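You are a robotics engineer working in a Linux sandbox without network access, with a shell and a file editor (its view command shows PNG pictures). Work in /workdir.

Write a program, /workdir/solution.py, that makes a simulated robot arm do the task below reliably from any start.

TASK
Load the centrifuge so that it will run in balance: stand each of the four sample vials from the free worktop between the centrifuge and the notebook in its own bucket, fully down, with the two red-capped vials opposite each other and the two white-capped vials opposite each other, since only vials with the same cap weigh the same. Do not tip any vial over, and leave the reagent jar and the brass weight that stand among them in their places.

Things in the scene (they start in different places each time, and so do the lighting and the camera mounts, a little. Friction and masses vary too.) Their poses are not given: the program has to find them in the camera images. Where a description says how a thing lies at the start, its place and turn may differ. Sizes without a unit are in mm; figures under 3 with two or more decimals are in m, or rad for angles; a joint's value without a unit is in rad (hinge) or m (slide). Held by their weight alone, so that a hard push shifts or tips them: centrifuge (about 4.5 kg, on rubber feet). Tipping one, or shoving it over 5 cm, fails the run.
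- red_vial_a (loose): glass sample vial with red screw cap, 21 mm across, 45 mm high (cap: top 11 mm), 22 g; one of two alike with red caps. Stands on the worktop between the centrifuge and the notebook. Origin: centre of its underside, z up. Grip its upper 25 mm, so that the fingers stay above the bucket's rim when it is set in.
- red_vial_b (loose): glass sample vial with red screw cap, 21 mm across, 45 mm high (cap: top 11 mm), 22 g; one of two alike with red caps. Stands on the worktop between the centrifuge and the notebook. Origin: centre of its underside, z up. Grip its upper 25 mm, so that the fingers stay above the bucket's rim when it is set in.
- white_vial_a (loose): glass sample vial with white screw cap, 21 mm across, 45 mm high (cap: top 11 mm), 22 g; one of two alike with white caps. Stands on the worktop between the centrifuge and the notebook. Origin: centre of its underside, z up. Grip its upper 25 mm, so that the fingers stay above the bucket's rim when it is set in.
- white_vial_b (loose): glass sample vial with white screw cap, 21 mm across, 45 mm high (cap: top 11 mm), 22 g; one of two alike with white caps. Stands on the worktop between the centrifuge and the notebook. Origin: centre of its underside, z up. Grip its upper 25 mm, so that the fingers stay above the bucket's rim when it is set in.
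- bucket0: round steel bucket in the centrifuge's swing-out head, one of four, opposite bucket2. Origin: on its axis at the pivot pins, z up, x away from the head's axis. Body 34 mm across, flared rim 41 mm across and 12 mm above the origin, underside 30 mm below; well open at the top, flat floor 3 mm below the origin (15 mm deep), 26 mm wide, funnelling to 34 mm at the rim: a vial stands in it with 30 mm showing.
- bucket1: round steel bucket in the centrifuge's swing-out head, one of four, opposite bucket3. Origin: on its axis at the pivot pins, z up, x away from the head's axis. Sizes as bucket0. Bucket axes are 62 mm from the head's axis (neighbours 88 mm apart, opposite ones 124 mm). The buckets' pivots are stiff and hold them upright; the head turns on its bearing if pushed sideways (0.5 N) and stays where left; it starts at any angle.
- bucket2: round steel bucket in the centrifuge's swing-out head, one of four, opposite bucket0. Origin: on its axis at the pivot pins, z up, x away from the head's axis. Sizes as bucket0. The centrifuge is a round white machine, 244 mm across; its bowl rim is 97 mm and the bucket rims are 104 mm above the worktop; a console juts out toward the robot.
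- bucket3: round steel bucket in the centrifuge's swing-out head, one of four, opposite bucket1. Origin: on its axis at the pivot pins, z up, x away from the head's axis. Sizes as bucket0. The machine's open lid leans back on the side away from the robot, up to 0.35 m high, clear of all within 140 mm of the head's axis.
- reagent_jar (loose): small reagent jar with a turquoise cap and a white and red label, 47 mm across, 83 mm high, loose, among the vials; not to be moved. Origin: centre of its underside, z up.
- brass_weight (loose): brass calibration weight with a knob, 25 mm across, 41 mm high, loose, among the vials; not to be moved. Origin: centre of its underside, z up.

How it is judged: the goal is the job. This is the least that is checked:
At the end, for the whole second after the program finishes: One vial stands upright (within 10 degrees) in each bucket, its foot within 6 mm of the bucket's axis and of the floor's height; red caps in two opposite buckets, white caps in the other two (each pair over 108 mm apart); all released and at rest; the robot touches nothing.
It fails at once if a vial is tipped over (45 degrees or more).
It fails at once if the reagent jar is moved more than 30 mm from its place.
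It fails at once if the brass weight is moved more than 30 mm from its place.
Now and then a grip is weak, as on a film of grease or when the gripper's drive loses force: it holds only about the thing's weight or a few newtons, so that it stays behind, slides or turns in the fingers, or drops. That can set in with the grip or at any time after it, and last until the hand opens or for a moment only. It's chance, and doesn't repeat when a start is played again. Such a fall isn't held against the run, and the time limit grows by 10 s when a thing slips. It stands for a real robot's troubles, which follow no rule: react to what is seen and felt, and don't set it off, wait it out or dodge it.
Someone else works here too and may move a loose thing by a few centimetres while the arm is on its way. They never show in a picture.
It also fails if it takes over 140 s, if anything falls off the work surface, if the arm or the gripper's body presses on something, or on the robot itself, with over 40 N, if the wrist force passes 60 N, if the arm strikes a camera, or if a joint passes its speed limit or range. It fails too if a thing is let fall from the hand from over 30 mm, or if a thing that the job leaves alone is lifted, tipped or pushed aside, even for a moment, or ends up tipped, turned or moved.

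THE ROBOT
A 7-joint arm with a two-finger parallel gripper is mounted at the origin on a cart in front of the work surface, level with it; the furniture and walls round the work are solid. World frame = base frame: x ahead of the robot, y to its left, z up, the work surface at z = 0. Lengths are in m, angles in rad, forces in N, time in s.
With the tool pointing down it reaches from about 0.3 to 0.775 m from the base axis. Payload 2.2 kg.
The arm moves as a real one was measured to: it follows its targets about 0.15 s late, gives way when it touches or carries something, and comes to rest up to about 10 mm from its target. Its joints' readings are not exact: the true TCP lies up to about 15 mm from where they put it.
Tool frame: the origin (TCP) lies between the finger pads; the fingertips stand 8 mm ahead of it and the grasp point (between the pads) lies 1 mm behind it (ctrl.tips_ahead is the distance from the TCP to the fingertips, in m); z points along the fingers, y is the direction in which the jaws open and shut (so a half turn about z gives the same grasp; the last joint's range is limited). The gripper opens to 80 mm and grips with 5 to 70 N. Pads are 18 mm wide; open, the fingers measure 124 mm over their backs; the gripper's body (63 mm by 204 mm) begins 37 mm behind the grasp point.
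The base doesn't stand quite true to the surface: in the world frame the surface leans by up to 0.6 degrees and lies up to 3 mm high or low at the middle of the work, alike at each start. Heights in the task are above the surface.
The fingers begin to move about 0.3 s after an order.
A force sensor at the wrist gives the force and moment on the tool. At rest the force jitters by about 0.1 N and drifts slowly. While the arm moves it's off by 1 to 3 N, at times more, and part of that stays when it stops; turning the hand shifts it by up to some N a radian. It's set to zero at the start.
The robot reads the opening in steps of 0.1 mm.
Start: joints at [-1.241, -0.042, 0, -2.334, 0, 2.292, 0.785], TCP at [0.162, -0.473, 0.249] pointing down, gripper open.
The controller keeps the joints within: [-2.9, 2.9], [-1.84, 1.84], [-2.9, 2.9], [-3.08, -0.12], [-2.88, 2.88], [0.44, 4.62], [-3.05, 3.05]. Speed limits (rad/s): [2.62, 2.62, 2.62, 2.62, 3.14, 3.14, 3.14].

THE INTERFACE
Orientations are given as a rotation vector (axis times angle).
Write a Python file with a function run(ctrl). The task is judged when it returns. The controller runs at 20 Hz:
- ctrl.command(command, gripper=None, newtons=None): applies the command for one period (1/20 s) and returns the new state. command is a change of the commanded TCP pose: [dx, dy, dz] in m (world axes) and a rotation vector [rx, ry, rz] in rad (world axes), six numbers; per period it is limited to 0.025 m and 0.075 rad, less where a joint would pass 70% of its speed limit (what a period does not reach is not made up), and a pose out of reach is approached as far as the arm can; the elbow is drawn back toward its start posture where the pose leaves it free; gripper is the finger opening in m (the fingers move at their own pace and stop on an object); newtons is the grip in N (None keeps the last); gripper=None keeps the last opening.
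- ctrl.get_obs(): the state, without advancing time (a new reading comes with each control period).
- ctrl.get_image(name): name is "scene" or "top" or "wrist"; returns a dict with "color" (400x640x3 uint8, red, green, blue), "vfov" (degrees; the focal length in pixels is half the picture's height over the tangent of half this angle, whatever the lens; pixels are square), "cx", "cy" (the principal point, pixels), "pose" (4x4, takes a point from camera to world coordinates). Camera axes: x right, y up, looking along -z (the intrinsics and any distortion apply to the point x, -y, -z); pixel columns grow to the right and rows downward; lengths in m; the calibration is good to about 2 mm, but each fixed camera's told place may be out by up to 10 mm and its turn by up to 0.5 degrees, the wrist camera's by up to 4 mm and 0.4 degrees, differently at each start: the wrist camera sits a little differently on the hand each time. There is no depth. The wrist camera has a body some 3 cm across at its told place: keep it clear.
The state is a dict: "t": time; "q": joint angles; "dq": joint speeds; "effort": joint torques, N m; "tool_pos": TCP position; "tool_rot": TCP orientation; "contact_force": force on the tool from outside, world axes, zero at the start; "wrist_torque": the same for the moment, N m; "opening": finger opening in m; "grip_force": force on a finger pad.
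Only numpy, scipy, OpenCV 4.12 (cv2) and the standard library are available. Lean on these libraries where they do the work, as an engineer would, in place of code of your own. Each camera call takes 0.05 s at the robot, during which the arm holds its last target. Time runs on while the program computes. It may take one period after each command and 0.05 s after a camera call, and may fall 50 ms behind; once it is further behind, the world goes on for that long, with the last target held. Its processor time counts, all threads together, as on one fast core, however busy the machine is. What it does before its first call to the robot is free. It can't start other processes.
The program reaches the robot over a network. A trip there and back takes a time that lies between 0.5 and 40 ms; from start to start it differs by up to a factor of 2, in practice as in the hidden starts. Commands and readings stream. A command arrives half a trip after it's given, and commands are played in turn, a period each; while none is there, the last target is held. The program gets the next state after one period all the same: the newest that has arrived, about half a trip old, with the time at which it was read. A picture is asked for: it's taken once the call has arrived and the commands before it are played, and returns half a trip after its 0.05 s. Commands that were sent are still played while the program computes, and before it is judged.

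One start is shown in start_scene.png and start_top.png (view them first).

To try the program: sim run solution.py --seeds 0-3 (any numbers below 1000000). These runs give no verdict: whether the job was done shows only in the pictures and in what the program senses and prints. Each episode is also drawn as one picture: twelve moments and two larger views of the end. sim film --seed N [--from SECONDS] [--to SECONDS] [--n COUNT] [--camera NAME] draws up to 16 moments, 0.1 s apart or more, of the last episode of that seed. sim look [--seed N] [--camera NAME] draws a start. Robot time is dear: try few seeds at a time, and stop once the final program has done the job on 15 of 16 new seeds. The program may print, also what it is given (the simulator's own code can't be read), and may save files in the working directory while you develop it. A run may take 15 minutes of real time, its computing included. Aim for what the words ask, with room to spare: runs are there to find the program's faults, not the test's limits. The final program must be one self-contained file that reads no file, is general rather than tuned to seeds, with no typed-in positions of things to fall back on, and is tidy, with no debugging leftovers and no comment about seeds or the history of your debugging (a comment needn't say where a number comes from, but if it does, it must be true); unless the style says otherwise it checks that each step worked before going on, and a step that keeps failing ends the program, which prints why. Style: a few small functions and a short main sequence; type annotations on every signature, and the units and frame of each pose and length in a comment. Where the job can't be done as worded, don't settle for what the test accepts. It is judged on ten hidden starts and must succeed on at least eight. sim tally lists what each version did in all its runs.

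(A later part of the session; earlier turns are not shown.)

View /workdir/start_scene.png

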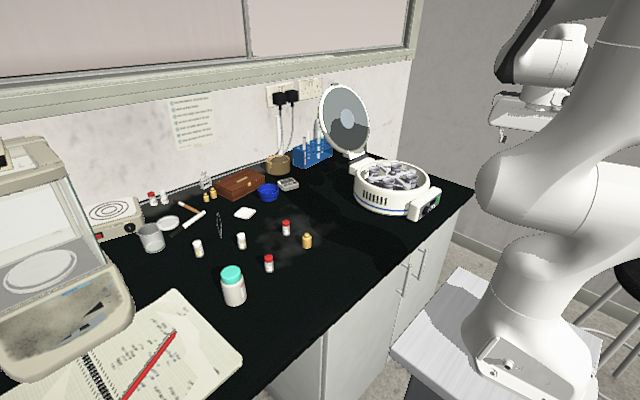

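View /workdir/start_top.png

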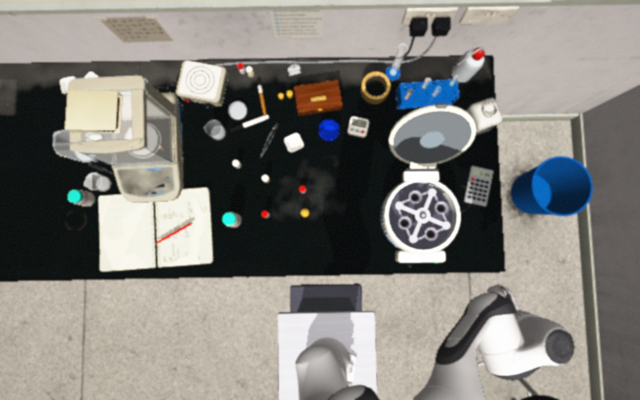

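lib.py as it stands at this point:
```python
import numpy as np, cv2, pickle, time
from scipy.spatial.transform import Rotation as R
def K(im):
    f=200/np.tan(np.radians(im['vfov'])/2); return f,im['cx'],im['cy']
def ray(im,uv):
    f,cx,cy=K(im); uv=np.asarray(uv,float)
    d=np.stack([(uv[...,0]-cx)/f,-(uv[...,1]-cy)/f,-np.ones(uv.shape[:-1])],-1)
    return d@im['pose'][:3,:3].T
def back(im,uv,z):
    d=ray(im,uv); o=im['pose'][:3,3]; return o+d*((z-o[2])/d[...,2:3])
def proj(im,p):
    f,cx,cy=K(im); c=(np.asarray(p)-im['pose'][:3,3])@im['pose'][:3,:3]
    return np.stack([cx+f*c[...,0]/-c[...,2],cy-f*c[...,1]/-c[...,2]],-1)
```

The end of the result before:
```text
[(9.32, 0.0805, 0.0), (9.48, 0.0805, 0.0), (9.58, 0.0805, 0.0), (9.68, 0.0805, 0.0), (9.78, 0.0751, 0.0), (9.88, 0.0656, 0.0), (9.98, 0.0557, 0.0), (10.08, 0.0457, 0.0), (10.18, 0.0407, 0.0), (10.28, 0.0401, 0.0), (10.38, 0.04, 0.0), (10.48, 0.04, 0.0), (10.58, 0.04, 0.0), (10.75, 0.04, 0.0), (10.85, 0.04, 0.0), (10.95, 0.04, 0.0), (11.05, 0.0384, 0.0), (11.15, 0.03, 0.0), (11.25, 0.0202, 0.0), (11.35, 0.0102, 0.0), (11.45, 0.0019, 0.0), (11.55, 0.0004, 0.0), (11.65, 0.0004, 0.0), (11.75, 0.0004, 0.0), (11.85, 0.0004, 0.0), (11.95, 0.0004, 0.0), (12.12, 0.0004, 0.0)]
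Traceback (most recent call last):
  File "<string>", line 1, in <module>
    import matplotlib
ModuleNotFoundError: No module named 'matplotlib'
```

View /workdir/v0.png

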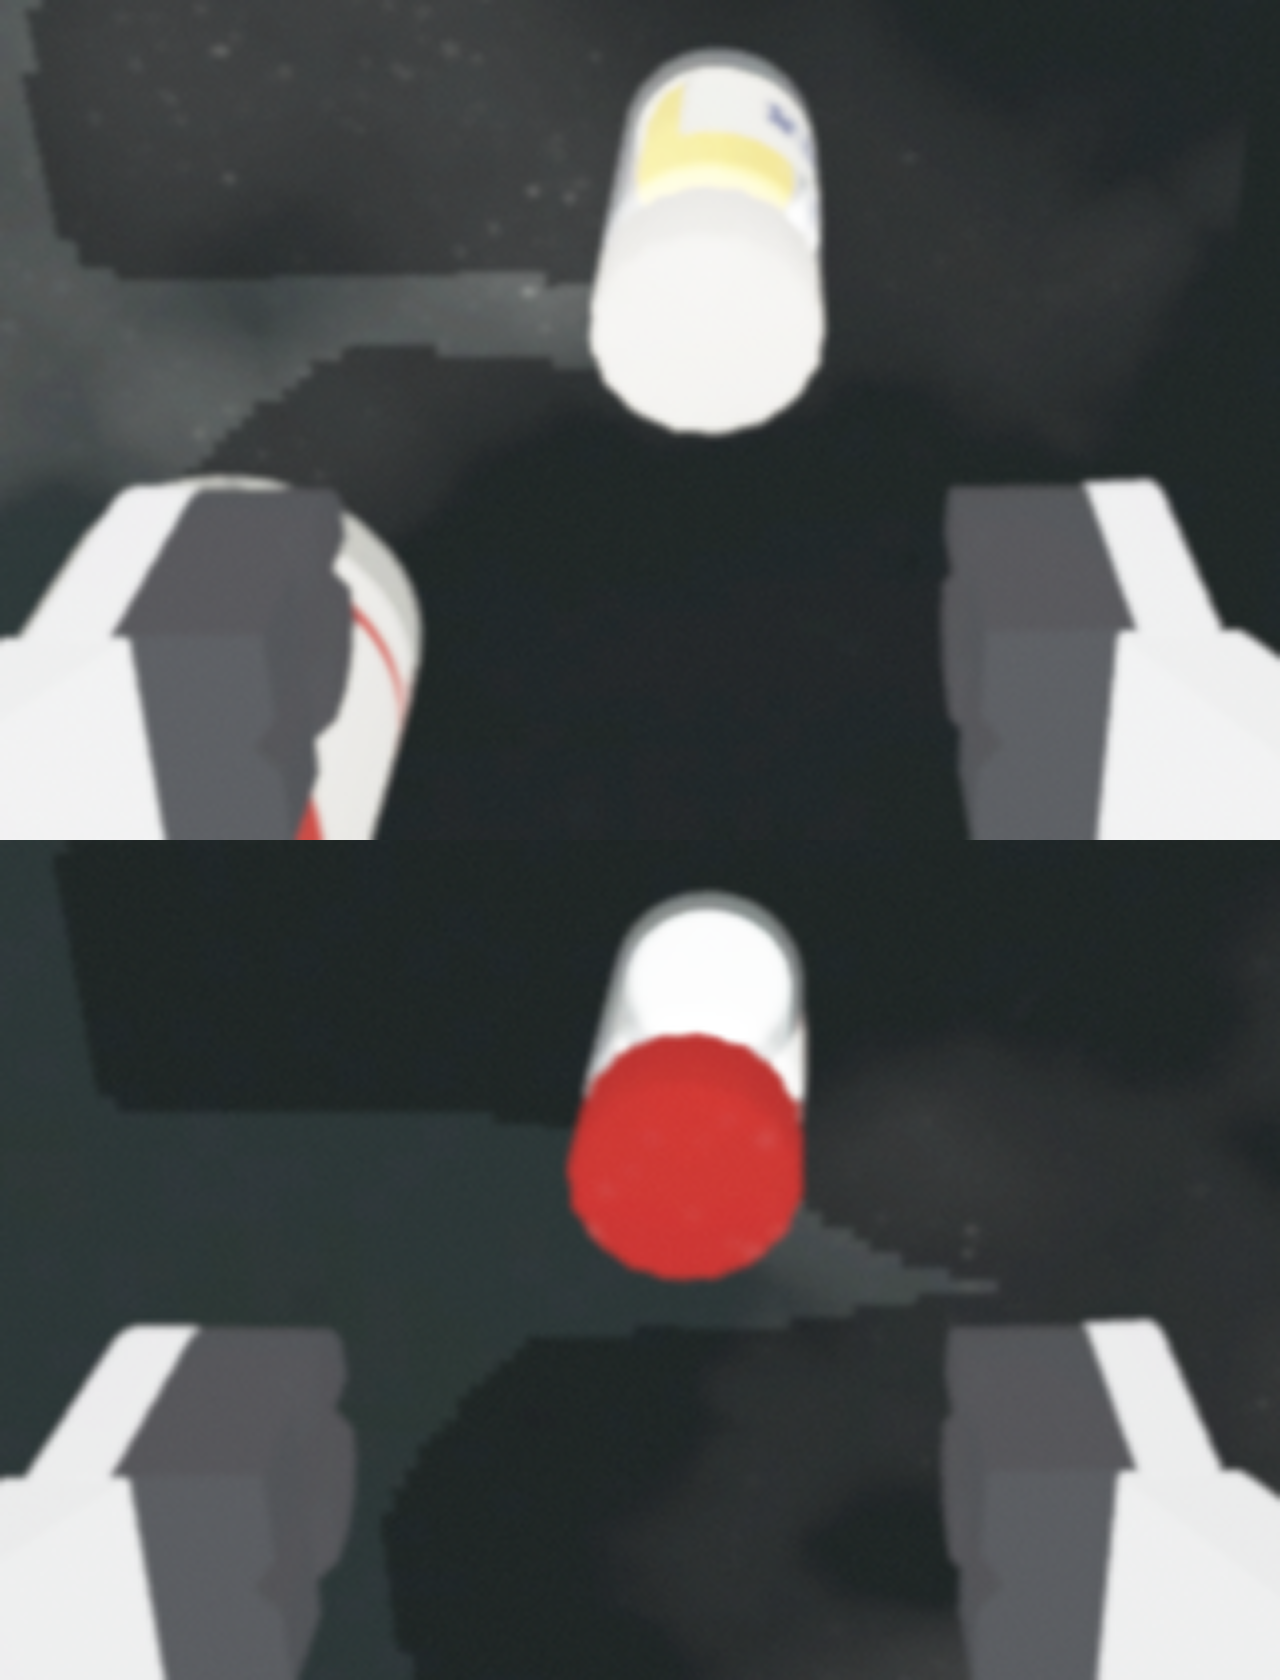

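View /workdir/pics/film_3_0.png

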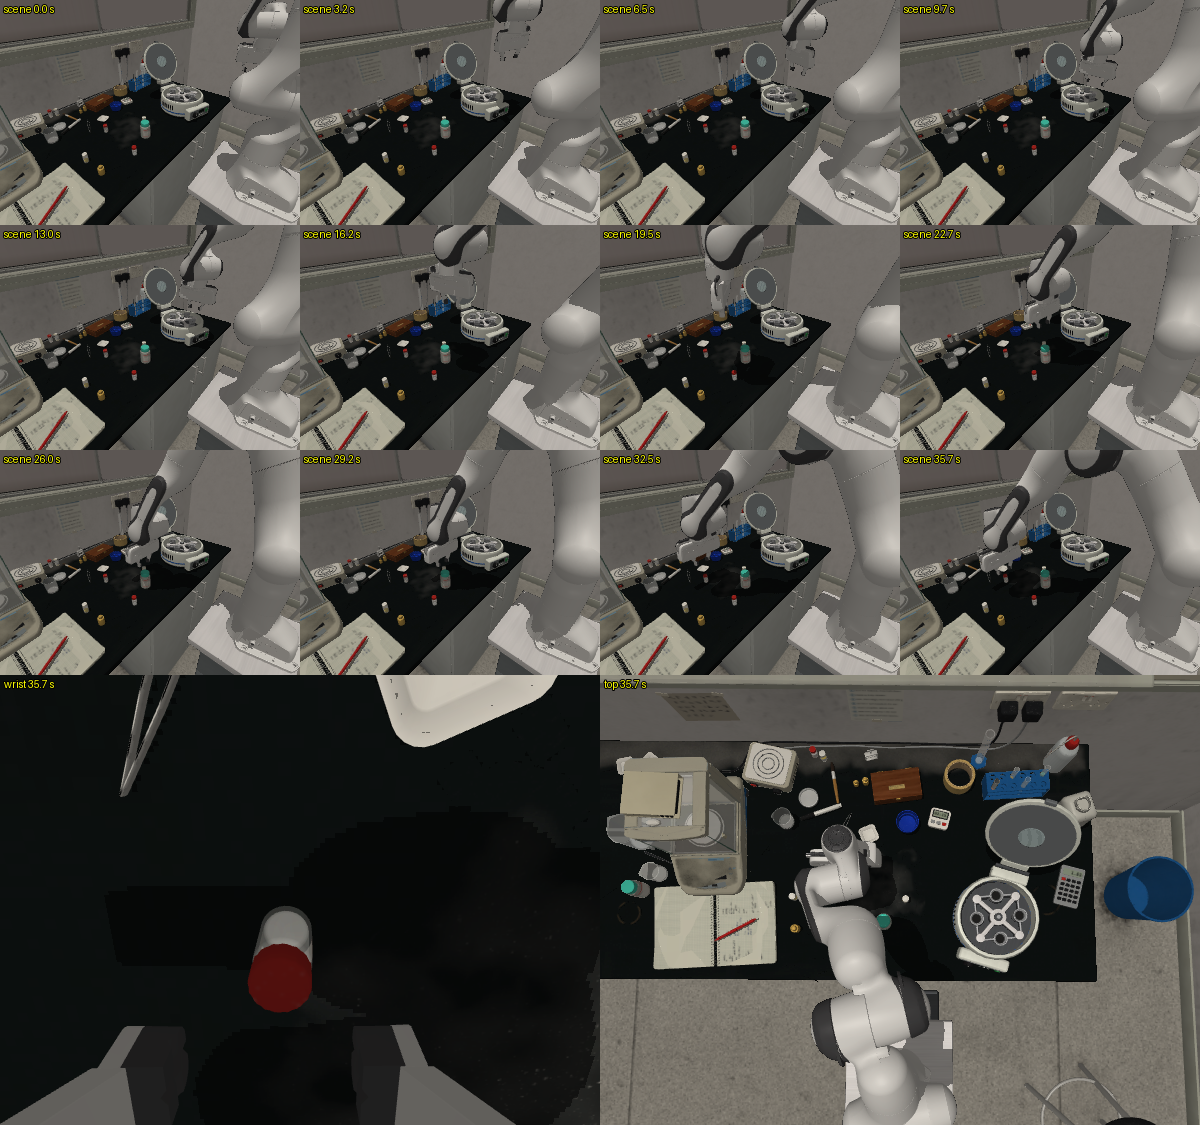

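```bash
cd /workdir; rm d/p1*.pkl; cat > snap.py <<'E'
import pickle, glob
def run(ctrl):
    import time
    o=ctrl.get_obs(); d={n:ctrl.get_image(n) for n in ("scene","top","wrist")}
    name='d/s%d.pkl'%(d['top']['pose'][2,3]*1e7); print(name)
    pickle.dump((o,d),open(name,'wb'))
E
sim run snap.py --seeds 0-19 | grep -E "^seed|d/s" | paste - - > d/index.txt; cat d/index.txt | head -3
cat >> lib.py <<'E'
def snaps():
    return [pickle.load(open(l.split()[-1],'rb')) for l in open('d/index.txt')]
E
python3 -c "
from lib import *
out=[]
for o,d in snaps():
  X,Y=np.meshgrid(np.arange(.85,.25,-.003),np.arange(.55,-.5,-.003),indexing='ij')
  uv=proj(d['top'],np.stack([X,Y,X*0+.045],-1)).astype('f4')
  a=cv2.remap(d['top']['color'][...,::-1].copy(),uv[...,0],uv[...,1],1); a[::33,::33]=(0,255,0);out.append(a)
cv2.imwrite('v0.png',np.vstack([np.hstack(out[i:i+4]) for i in range(0,20,4)]))
log,pics=pickle.load(open('d/probe0.pkl','rb'))
for p,r,o in log[-64::2]: print(round(o['t'],2),(p*1e3).round(1),((o['tool_pos']-p)*1e3).round(1),o['contact_force'].round(1))
"
```

View /workdir/v0.png

```text
seed 0: ran (1.48 s)	    d/s13920597.pkl
seed 1: ran (1.47 s)	    d/s13844348.pkl
seed 2: ran (1.47 s)	    d/s14178205.pkl
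31.12 [520.8 -14.4  80. ] [-1.  0.  1.] [-0.8 -0.4  0. ]
31.22 [520.8 -14.4  80. ] [-1.  0.  1.] [-0.8 -0.3  0.3]
31.32 [520.8 -14.4  80. ] [-1.   0.1  1. ] [-0.8 -0.2  0.3]
31.42 [523.1 -10.6  81.1] [-3.3 -3.7 -0.1] [-0.7 -0.4  0.2]
31.52 [5.297e+02 3.000e-01 8.430e+01] [ -9.9 -13.5  -3.4] [-1.5 -1.   0.6]
31.62 [540.2  17.4  89.4] [-17.8 -25.   -7. ] [-2.2 -1.4 -0.1]
31.72 [553.4  39.1  95.9] [-22.6 -33.8  -7.9] [-2.4 -0.4 -0.8]
31.82 [568.4  63.6 103.1] [-25.8 -37.4  -7. ] [ 0.6 -0.3  0.1]
31.92 [583.6  88.6 110.6] [-27.9 -36.5  -5.5] [-2.2 -0.6 -1.1]
32.02 [597.9 112.  117.5] [-28.  -33.1  -3.9] [-1.6  0.5  1.3]
32.12 [609.9 131.6 123.3] [-26.  -28.   -2.2] [-1.1  0.8  0.9]
32.22 [618.5 145.8 127.5] [-21.7 -20.9  -0.6] [-0.3  0.2  0.2]
32.32 [623.  153.2 129.7] [-15.4 -11.8   1.2] [ 0.3 -1.  -1.3]
32.42 [623.6 154.1 130. ] [-8.3 -2.1  2.5] [-0.9  0.5  1.2]
32.52 [623.6 154.1 130. ] [-4.3  1.8  2. ] [-0.6  0.6  0.2]
32.62 [623.6 154.1 130. ] [-2.9  1.3  0.6] [-0.7 -0.6  0.2]
32.72 [623.6 154.1 130. ] [-2.7  0.6  0.1] [-0.8 -0.4  0.3]
32.82 [623.6 154.1 130. ] [-2.6  0.5  0.3] [-0.9 -0.3  0.4]
32.92 [623.6 154.1 130. ] [-2.6  0.5  0.4] [-1.  -0.4  0.3]
33.02 [623.6 154.1 130. ] [-2.6  0.5  0.4] [-1.2 -0.3  0.3]
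33.17 [623.6 154.1 128.8] [-2.5  0.3  1.6] [-0.8 -0.2  0.4]
33.27 [623.6 154.1 119.7] [-2.5  0.2 10.6] [-0.4 -0.1  0.7]
33.38 [623.6 154.1 105. ] [-3.3 -0.1 22.6] [-1.2 -0.5  1.9]
33.48 [623.6 154.1  90.3] [-6.4 -1.1 27.5] [-0.8  0.6  1.6]
33.58 [623.6 154.1  81.2] [-9.5 -2.1 21. ] [-0.4 -0.1  0.4]
33.67 [623.6 154.1  80. ] [-10.1  -2.4   6.7] [-0.6 -0.5  0.2]
33.77 [623.6 154.1  80. ] [-8.7 -2.1 -2. ] [-0.2 -0.7 -1.1]
33.88 [623.6 154.1  80. ] [-6.6 -1.5 -2.3] [-0.8 -1.   0.5]
33.98 [623.6 154.1  80. ] [-4.4 -0.8 -0.4] [-0.9 -0.6  0.6]
34.08 [623.6 154.1  80. ] [-3.9 -0.7  0.1] [-1.  -0.3  0.1]
34.17 [623.6 154.1  80. ] [-3.8 -0.8  0. ] [-1.1 -0.4  0.2]
34.27 [623.6 154.1  80. ] [-3.8 -0.8  0. ] [-0.8 -0.5  0. ]
```

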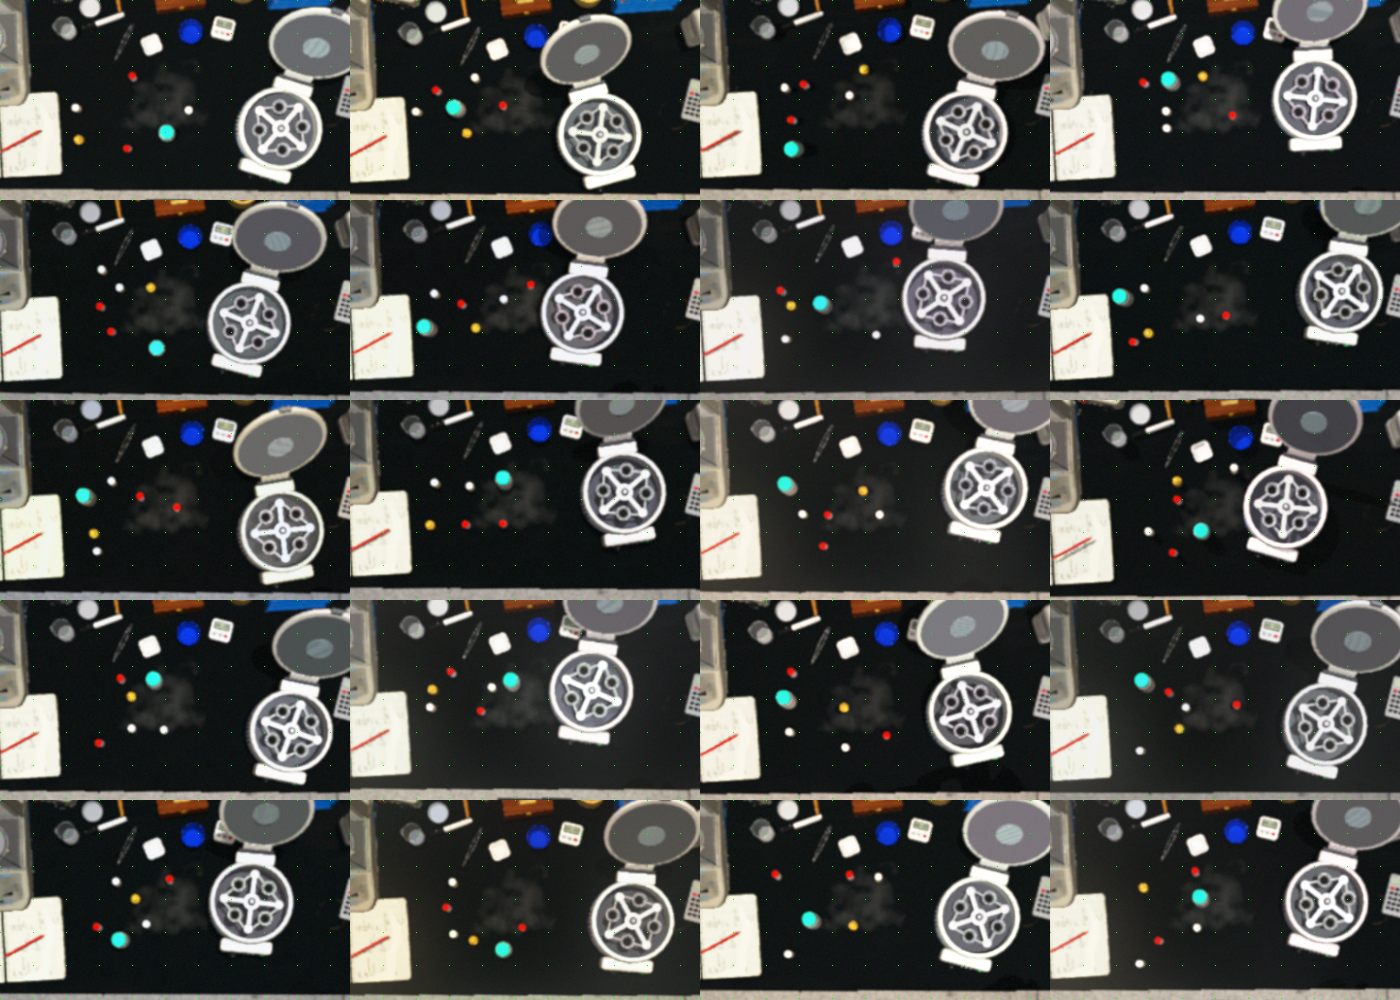

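```bash
cd /workdir; cat > a_vision.py <<'E'
"""Load four vials into the centrifuge, like caps opposite each other.

The top camera gives a rough map. Everything that needs millimetres is measured with the
wrist camera just before it is used, by fitting the thing's outline to the picture's edges.

Lengths are in m, angles in rad, forces in N, times in s. Frames:
  world: the robot's base frame as the joint readings give it, z up;
  tool:  origin at the TCP, z along the fingers, y along the jaws' travel, camera on the +x side.
A yaw is the world heading of the tool's x axis while the tool points down.
"""
from collections import deque
from dataclasses import dataclass, replace
from typing import Any, Callable

import cv2
import numpy as np
from scipy.ndimage import maximum_filter
from scipy.optimize import least_squares
from scipy.spatial.transform import Rotation

Array = np.ndarray
# Maps parameters (..., k) to edge points (..., n, 3) and unit steps to their darker side; world, m.
Outline = Callable[[Array], tuple[Array, Array]]

# Sizes of the things, m; heights are above the worktop.
VIAL_RADIUS, VIAL_HEIGHT = 0.0105, 0.045
RADIUS = {"red": VIAL_RADIUS, "white": VIAL_RADIUS, "brass": 0.0125, "jar": 0.0235}
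HEIGHT = {"red": VIAL_HEIGHT, "white": VIAL_HEIGHT, "brass": 0.030, "jar": 0.083}  # of the coloured face
MACHINE_RADIUS, BUCKET_CIRCLE = 0.122, 0.062
RIM_RADIUS, RIM_HEIGHT, WELL_RADIUS, WELL_DEPTH = 0.0205, 0.104, 0.013, 0.015
KNOB_CIRCLE, KNOB_RADIUS, KNOB_RISE = 0.085, 0.012, 0.0  # the ends of the head's arms; rise is above the rims
REACH = (0.30, 0.775)  # from the base axis, m
UP = np.array([0.0, 0.0, 1.0])

# Edges of a finger's camera-side face as pairs of end points; tool frame, m, y counted outward from
# the pad's face. The last figure says which side is darker.
FINGER_EDGES = ()


class StepFailed(Exception):
    """A step did not work; the message says why."""


@dataclass
class Thing:
    kind: str  # a key of RADIUS
    foot: Array  # centre of its underside; world, m


# ---------------------------------------------------------------- pictures

@dataclass
class Picture:
    rgb: Array  # float32
    focal: float  # px
    centre: Array  # principal point (column, row), px
    pose: Array  # 4x4, camera to world, m

    def project(self, points: Array) -> Array:
        """World points (..., 3), m, to (column, row), px."""
        local = (points - self.pose[:3, 3]) @ self.pose[:3, :3]
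        return self.centre + self.focal * local[..., :2] * [-1, 1] / local[..., 2:]

    def brightness(self) -> Array:
        return np.maximum(np.maximum(self.rgb[..., 0], self.rgb[..., 1]), self.rgb[..., 2])


def take_picture(ctrl: Any, name: str) -> Picture:
    image = ctrl.get_image(name)
    focal = image["color"].shape[0] / 2 / np.tan(np.radians(image["vfov"]) / 2)
    return Picture(image["color"].astype(np.float32), focal, np.array([image["cx"], image["cy"]]), image["pose"])


def sample(image: Array, pixels: Array) -> Array:
    """Image values at pixels (rows, n, 2); NaN outside the picture."""
    return cv2.remap(image, pixels.astype(np.float32), None, cv2.INTER_LINEAR, borderValue=(np.nan,) * 3)


def heading(angle: Array | float) -> Array:
    """Level unit vectors (..., 3); world."""
    return np.stack([np.cos(angle), np.sin(angle), np.zeros_like(angle)], axis=-1)


def level_grid(centre: Array, half_width: float, step: float) -> Array:
    """A square of points (n, n, 3) at the height of centre, x along the first axis; world, m."""
    ticks = np.arange(-round(half_width / step), round(half_width / step) + 1) * step
    return centre + np.stack(np.broadcast_arrays(ticks[:, None], ticks, 0.0), axis=-1)


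def peaks(score: Array, least: float, spacing: int) -> list[tuple[int, int]]:
    """Indices of the local maxima above least, best first; spacing is in cells."""
    found = np.argwhere((score == maximum_filter(score, 2 * spacing + 1)) & (score > least))
    return sorted(map(tuple, found), key=lambda index: -score[index])


def outline_scores(picture: Picture, outline: Outline, guesses: Array, margin: float) -> Array:
    """For each guess (m, k), how well (up to 1) the picture darkens across the outline over +-margin m."""
    light = np.log(picture.brightness() + 10)
    points, outward = outline(guesses)
    drop = (sample(light, picture.project(points - margin * outward))
            - sample(light, picture.project(points + margin * outward)))
    return np.tanh(np.nan_to_num(drop) / 0.4).mean(axis=1)


def fit_outline(picture: Picture, outline: Outline, guess: Array, slack: Array,
                reaches: tuple[float, ...] = (6, 4, 2.5)) -> tuple[Array, float]:
    """Pull the outline onto the edges within each of reaches (px) in turn.

    slack is how far each parameter is expected to be out. Returns the parameters and the share of
    the outline's points within the picture that ended on an edge.
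    """
    light = picture.brightness()
    params = guess
    for reach in reaches:
        points, outward = outline(params)
        pixels = picture.project(points)
        normals = picture.project(points + 1e-4 * outward) - pixels
        normals /= np.linalg.norm(normals, axis=1, keepdims=True)
        steps = np.arange(-reach, reach + 0.01, 0.125)
        across = pixels[:, None] + steps[:, None] * normals[:, None]
        drop = sample(light, across - normals[:, None]) - sample(light, across + normals[:, None])
        visible = np.isfinite(drop).all(axis=1)
        is_edge = (drop == maximum_filter(drop, (1, 13), mode="nearest")) & (drop > 6)
        is_edge[:, [0, -1]] = False
        best = np.where(is_edge, np.sqrt(np.abs(drop)) * np.exp(-2 * (steps / reach) ** 2), 0).argmax(axis=1)
        found = visible & is_edge.any(axis=1)
        edges = across[np.arange(len(best)), best]

        def misses(trial: Array) -> Array:
            gaps = ((picture.project(outline(trial)[0]) - edges) * normals).sum(axis=1)
            return np.r_[gaps[found], 0.5 * (trial - guess) / slack]

        fit = least_squares(misses, params, x_scale=slack, loss="cauchy", f_scale=reach / 4, max_nfev=12)
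        params = fit.x
    return params, float((np.abs(fit.fun[:found.sum()]) < 1.2).sum() / max(visible.sum(), 1))
E
cat > t1.py <<'E'
from a_vision import *
import lib,pickle
def P(im): return Picture(im['color'].astype('f4'),lib.K(im)[0],np.array([im['cx'],im['cy']]),im['pose'])
def T(o):
    T=np.eye(4);T[:3,:3]=Rotation.from_rotvec(o['tool_rot']).as_matrix();T[:3,3]=o['tool_pos'];return T
if __name__=='__main__':
  log,pics=pickle.load(open('d/probe0.pkl','rb'))
  W=[(o,im) for n,o,im in pics if n=='wrist']
  for o,im in W[::3]: print((np.linalg.inv(T(o))@im['pose'])[:3,3].round(4), Rotation.from_matrix((np.linalg.inv(T(o))@im['pose'])[:3,:3]).as_rotvec().round(4))
  # head circles: triangulate across views
  def head(p):
    a=np.linspace(0,2*np.pi,24,endpoint=False); ring=heading(a); P_,N=[],[]
    for k in range(4):
        c=p[:3]+BUCKET_CIRCLE*heading(p[3]+k*np.pi/2)
        P_+=[c+p[4]*ring, c-UP*WELL_DEPTH+p[5]*ring, p[:3]+p[6]*heading(p[3]+k*np.pi/2+np.pi/4)+UP*p[8]+p[7]*ring];N+=[ring,-ring,ring]
    P_+=[p[:3]+UP*p[10]+p[9]*ring];N+=[ring]
    return np.vstack(P_),np.vstack(N)
  out=[]
  for i in (3,4,7,2):
    o,im=W[i]; pic=P(im)
    best=None
    g=np.array([.463,-.279,.104,0,.0205,.013,.08,.012,0,.021,0])
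    c=[g+np.r_[x,y,z,t,np.zeros(7)] for x in np.arange(-.02,.021,.002) for y in np.arange(-.02,.021,.002) for z in (-.006,0,.006) for t in (0,.04,.08,.12)]
    s=outline_scores(pic,lambda G:tuple(map(np.array,zip(*[head(q) for q in G]))),np.array(c),.0015)
    g=c[s.argmax()]
    x,q=fit_outline(pic,head,g,np.r_[[.005]*3,.05,[.003]*7],(8,6,4,3,2.5))
    print(i,s.max().round(2),(x*1e3).round(1),q)
    a=cv2.resize(im['color'][...,::-1],None,fx=1.5,fy=1.5)
    for u in pic.project(head(x)[0]): cv2.circle(a,tuple(((u+.5)*1.5).astype(int)),1,(0,0,255),-1)
    out.append(a)
  cv2.imwrite('v0.png',np.vstack([np.hstack(out[:2]),np.hstack(out[2:])]))
  S=lib.snaps()
  cv2.imwrite('v1.png',np.vstack([np.hstack([S[i+j][1]['wrist']['color'][280:,40:560,::-1] for j in range(3)]) for i in range(0,18,3)]))
E
python3 t1.py
```

View /workdir/v0.png

View /workdir/v1.png

```text
[ 0.0726  0.0096 -0.0845] [2.0375 2.0377 0.3493]
[ 0.0726  0.0096 -0.0845] [2.0374 2.0378 0.3494]
[ 0.0726  0.0096 -0.0845] [2.0374 2.0377 0.3493]
[ 0.0726  0.0096 -0.0845] [2.0375 2.0377 0.3493]
[ 0.0726  0.0096 -0.0845] [2.0375 2.0377 0.3494]
3 0.51 [ 460.7 -288.7  110.8   91.6   19.8   12.6   79.    12.4   -5.4   23.5
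   -7.3] 0.7115384615384616
4 0.42 [ 461.5 -287.5  110.8   92.9   19.7   12.6   79.    12.4   -5.3   23.5
   -7.4] 0.6348684210526315
7 0.56 [ 459.8 -290.2  110.9   89.8   19.9   12.5   79.1   12.5   -5.9   23.6
   -7.7] 0.8044871794871795
2 0.49 [ 457.5 -289.5  110.7   85.3   19.9   12.7   79.1   12.6   -6.1   23.5
   -5.6] 0.875
```

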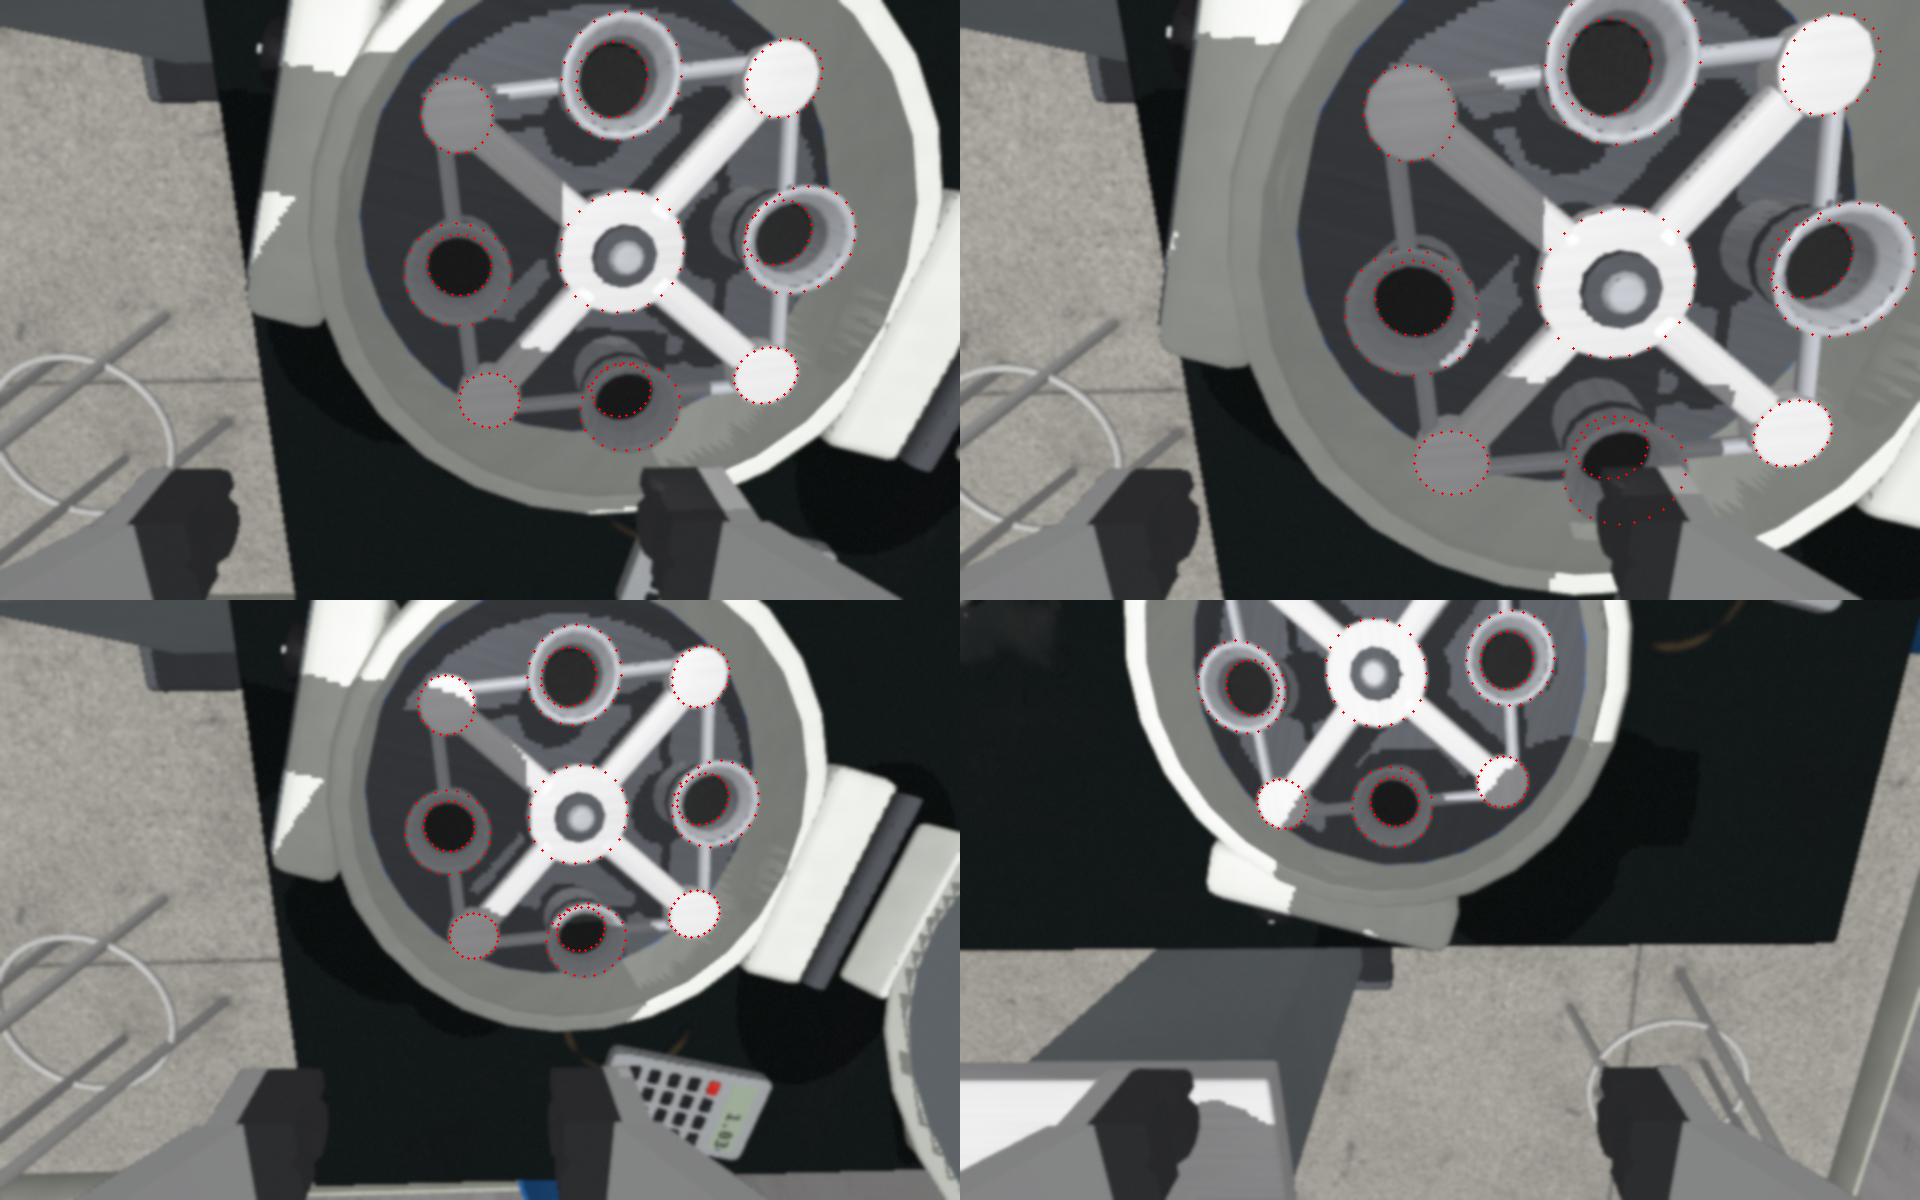

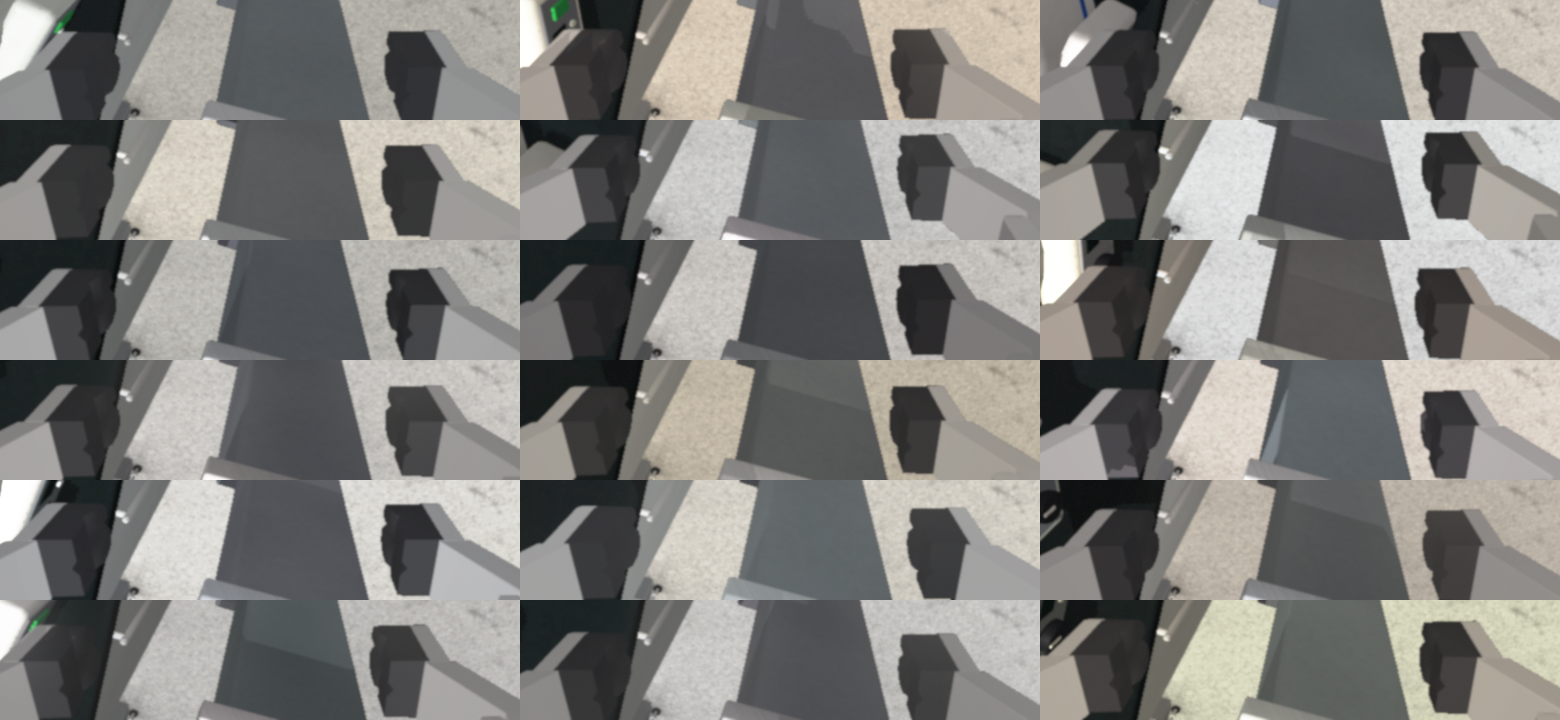

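```bash
cd /workdir; cat > t2.py <<'E'
from t1 import *
log,pics=pickle.load(open('d/probe0.pkl','rb'))
W=[(o,im) for n,o,im in pics if n=='wrist']
S=lib.snaps()
data=[(0,W[i]) for i in (0,1,5,6,7,12,14)]+[(k,(o,d['wrist'])) for k,(o,d) in enumerate(S) if k]
M=np.linalg.inv(T(W[0][0]))@W[0][1]['pose']
def pic_of(im,c):
    D=np.eye(4);D[:3,:3]=Rotation.from_rotvec([0,0,c[3]]).as_matrix(); p=M@D; p[:3,3]+=c[:3]
    return replace(P(im),pose=p)
p0=pic_of(W[0][1],np.array([.004,0,0,0]))
def un(u,v,dep): return (p0.pose@np.array([(u-p0.centre[0])/p0.focal*dep,-(v-p0.centre[1])/p0.focal*dep,-dep,1]))[:3]
G=np.array([un(401.5,310.8,.1057),un(413.5,347.5,.0916),un(409.5,348,.0916),un(404.5,398,.093),un(368,311,.1057)]);G[:,1]-=.0225
print(G*1e3)
def model(G,w):
    t=np.linspace(.12,.88,10)[:,None]; P_,N=[],[]
    for s in (1,-1):
        for (a,b),n in (((0,1),(0,-1,0)),((2,3),(0,-1,0)),((4,0),(0,0,-1))):
            if s<0 and a==4: continue
            q=(G[a]+t*(G[b]-G[a])+[0,w/2,0])*[1,s,1];P_.append(q);N.append(np.tile(np.array(n)*[1,s,1],(10,1)))
    return np.vstack(P_),np.vstack(N).astype(float)
C=np.zeros((20,4))
for k,(o,im) in data:
    pts,nr=model(G,o['opening']); g=np.array([[x,y,z] for x in np.arange(-6,6.1,.75) for y in np.arange(-6,6.1,.75) for z in np.arange(-6,6.1,1.5)])*1e-3
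    s=outline_scores(pic_of(im,np.zeros(4)),lambda q:(pts-q[:,None],nr),g,.0007); C[k,:3]=g[s.argmax()]
for it,reach in enumerate((5,4,3,2.5,2.5)):
    E=[]
    for k,(o,im) in data:
        pic=pic_of(im,C[k]); pts,nr=model(G,o['opening']); px=pic.project(pts)
        tg=np.gradient(px.reshape(-1,10,2),axis=1).reshape(-1,2); n=tg[:,::-1]*[1,-1]; n/=np.linalg.norm(n,axis=1)[:,None]; n*=np.sign(((pic.project(pts+1e-4*nr)-px)*n).sum(1))[:,None]
        st=np.arange(-reach,reach,.1); ac=px[:,None]+st[:,None]*n[:,None]; L=pic.brightness()
        d=np.nan_to_num(sample(L,ac-n[:,None])-sample(L,ac+n[:,None])); E.append((pic,ac[np.arange(len(px)),d.argmax(1)],n,d.max(1)>20))
    G0=G.copy()
    def res(v):
        G=v[:15].reshape(5,3);C=v[15:].reshape(20,4);r=[]
        for (k,(o,im)),(pic,e,n,ok) in zip(data,E):
            D=np.eye(4);D[:3,:3]=Rotation.from_rotvec([0,0,C[k,3]]).as_matrix(); p=M@D; p[:3,3]+=C[k,:3]
            r.append((((replace(pic,pose=p).project(model(G,o['opening'])[0])-e)*n).sum(1))[ok])
        return np.r_[np.concatenate(r),(G-G0).ravel()*300,C[:,0].mean()*1e4,C[:,2].mean()*1e4]
    f=least_squares(res,np.r_[G.ravel(),C.ravel()],x_scale=1e-3,loss='soft_l1',max_nfev=15);G=f.x[:15].reshape(5,3);C=f.x[15:].reshape(20,4)
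    print(np.sqrt(np.mean(f.fun**2)))
print((G*1e3).round(2));print((C*1e3).round(1));print(C.mean(0)*1e3,C.std(0)*1e3)
E
python3 t2.py
```

```text
[[ 10.80581933  10.80298152   4.44177356]
 [ 10.97747847  10.62916467 -10.44931853]
 [ 10.86050866   9.63509054 -10.49108519]
 [ -2.04082951   8.71649144 -13.55800006]
 [ 10.75377599   1.19615003   4.41853387]]
0.5365098682316081
0.40005331810819666
0.44373313345017956
0.4747139058306273
0.5155314551236871
[[  9.06   8.98   3.44]
 [  9.03   9.06 -10.06]
 [ 11.6    7.91 -11.16]
 [ -2.45   7.63 -11.21]
 [  8.05   1.72   4.68]]
[[ 1.4 -1.2  0.5 -5.1]
 [ 0.9  2.8 -0.1 -1.1]
 [ 2.5 -0.6 -1.2  5.1]
 [-1.  -0.   0.9 -2.1]
 [-1.2  0.1 -4.  -3.6]
 [-3.2 -1.  -2.7  4.2]
 [-0.7 -1.1  2.1 -2.4]
 [-0.6  1.4  0.1 -2.7]
 [ 0.3  1.4 -0.   5. ]
 [-0.4 -1.6  0.2  2.1]
 [ 1.8  2.7 -2.6 -3.6]
 [ 2.7 -1.  -2.   3.1]
 [-2.   0.2  1.6  1.1]
 [-0.4 -2.   0.9  4.4]
 [ 1.1 -0.9  0.1 -0.5]
 [-1.7  3.6  1.7 -0.6]
 [ 1.3  0.7  1.5  2.4]
 [-3.1  0.7  1.5  4.4]
 [ 1.5 -0.6  2.1  2.8]
 [ 0.6  2.  -0.7  3.4]]
[ 5.18423143e-05  2.75871781e-01 -4.62511485e-05  8.19642315e-01] [1.6682465  1.54954736 1.67663901 3.20310906]
```

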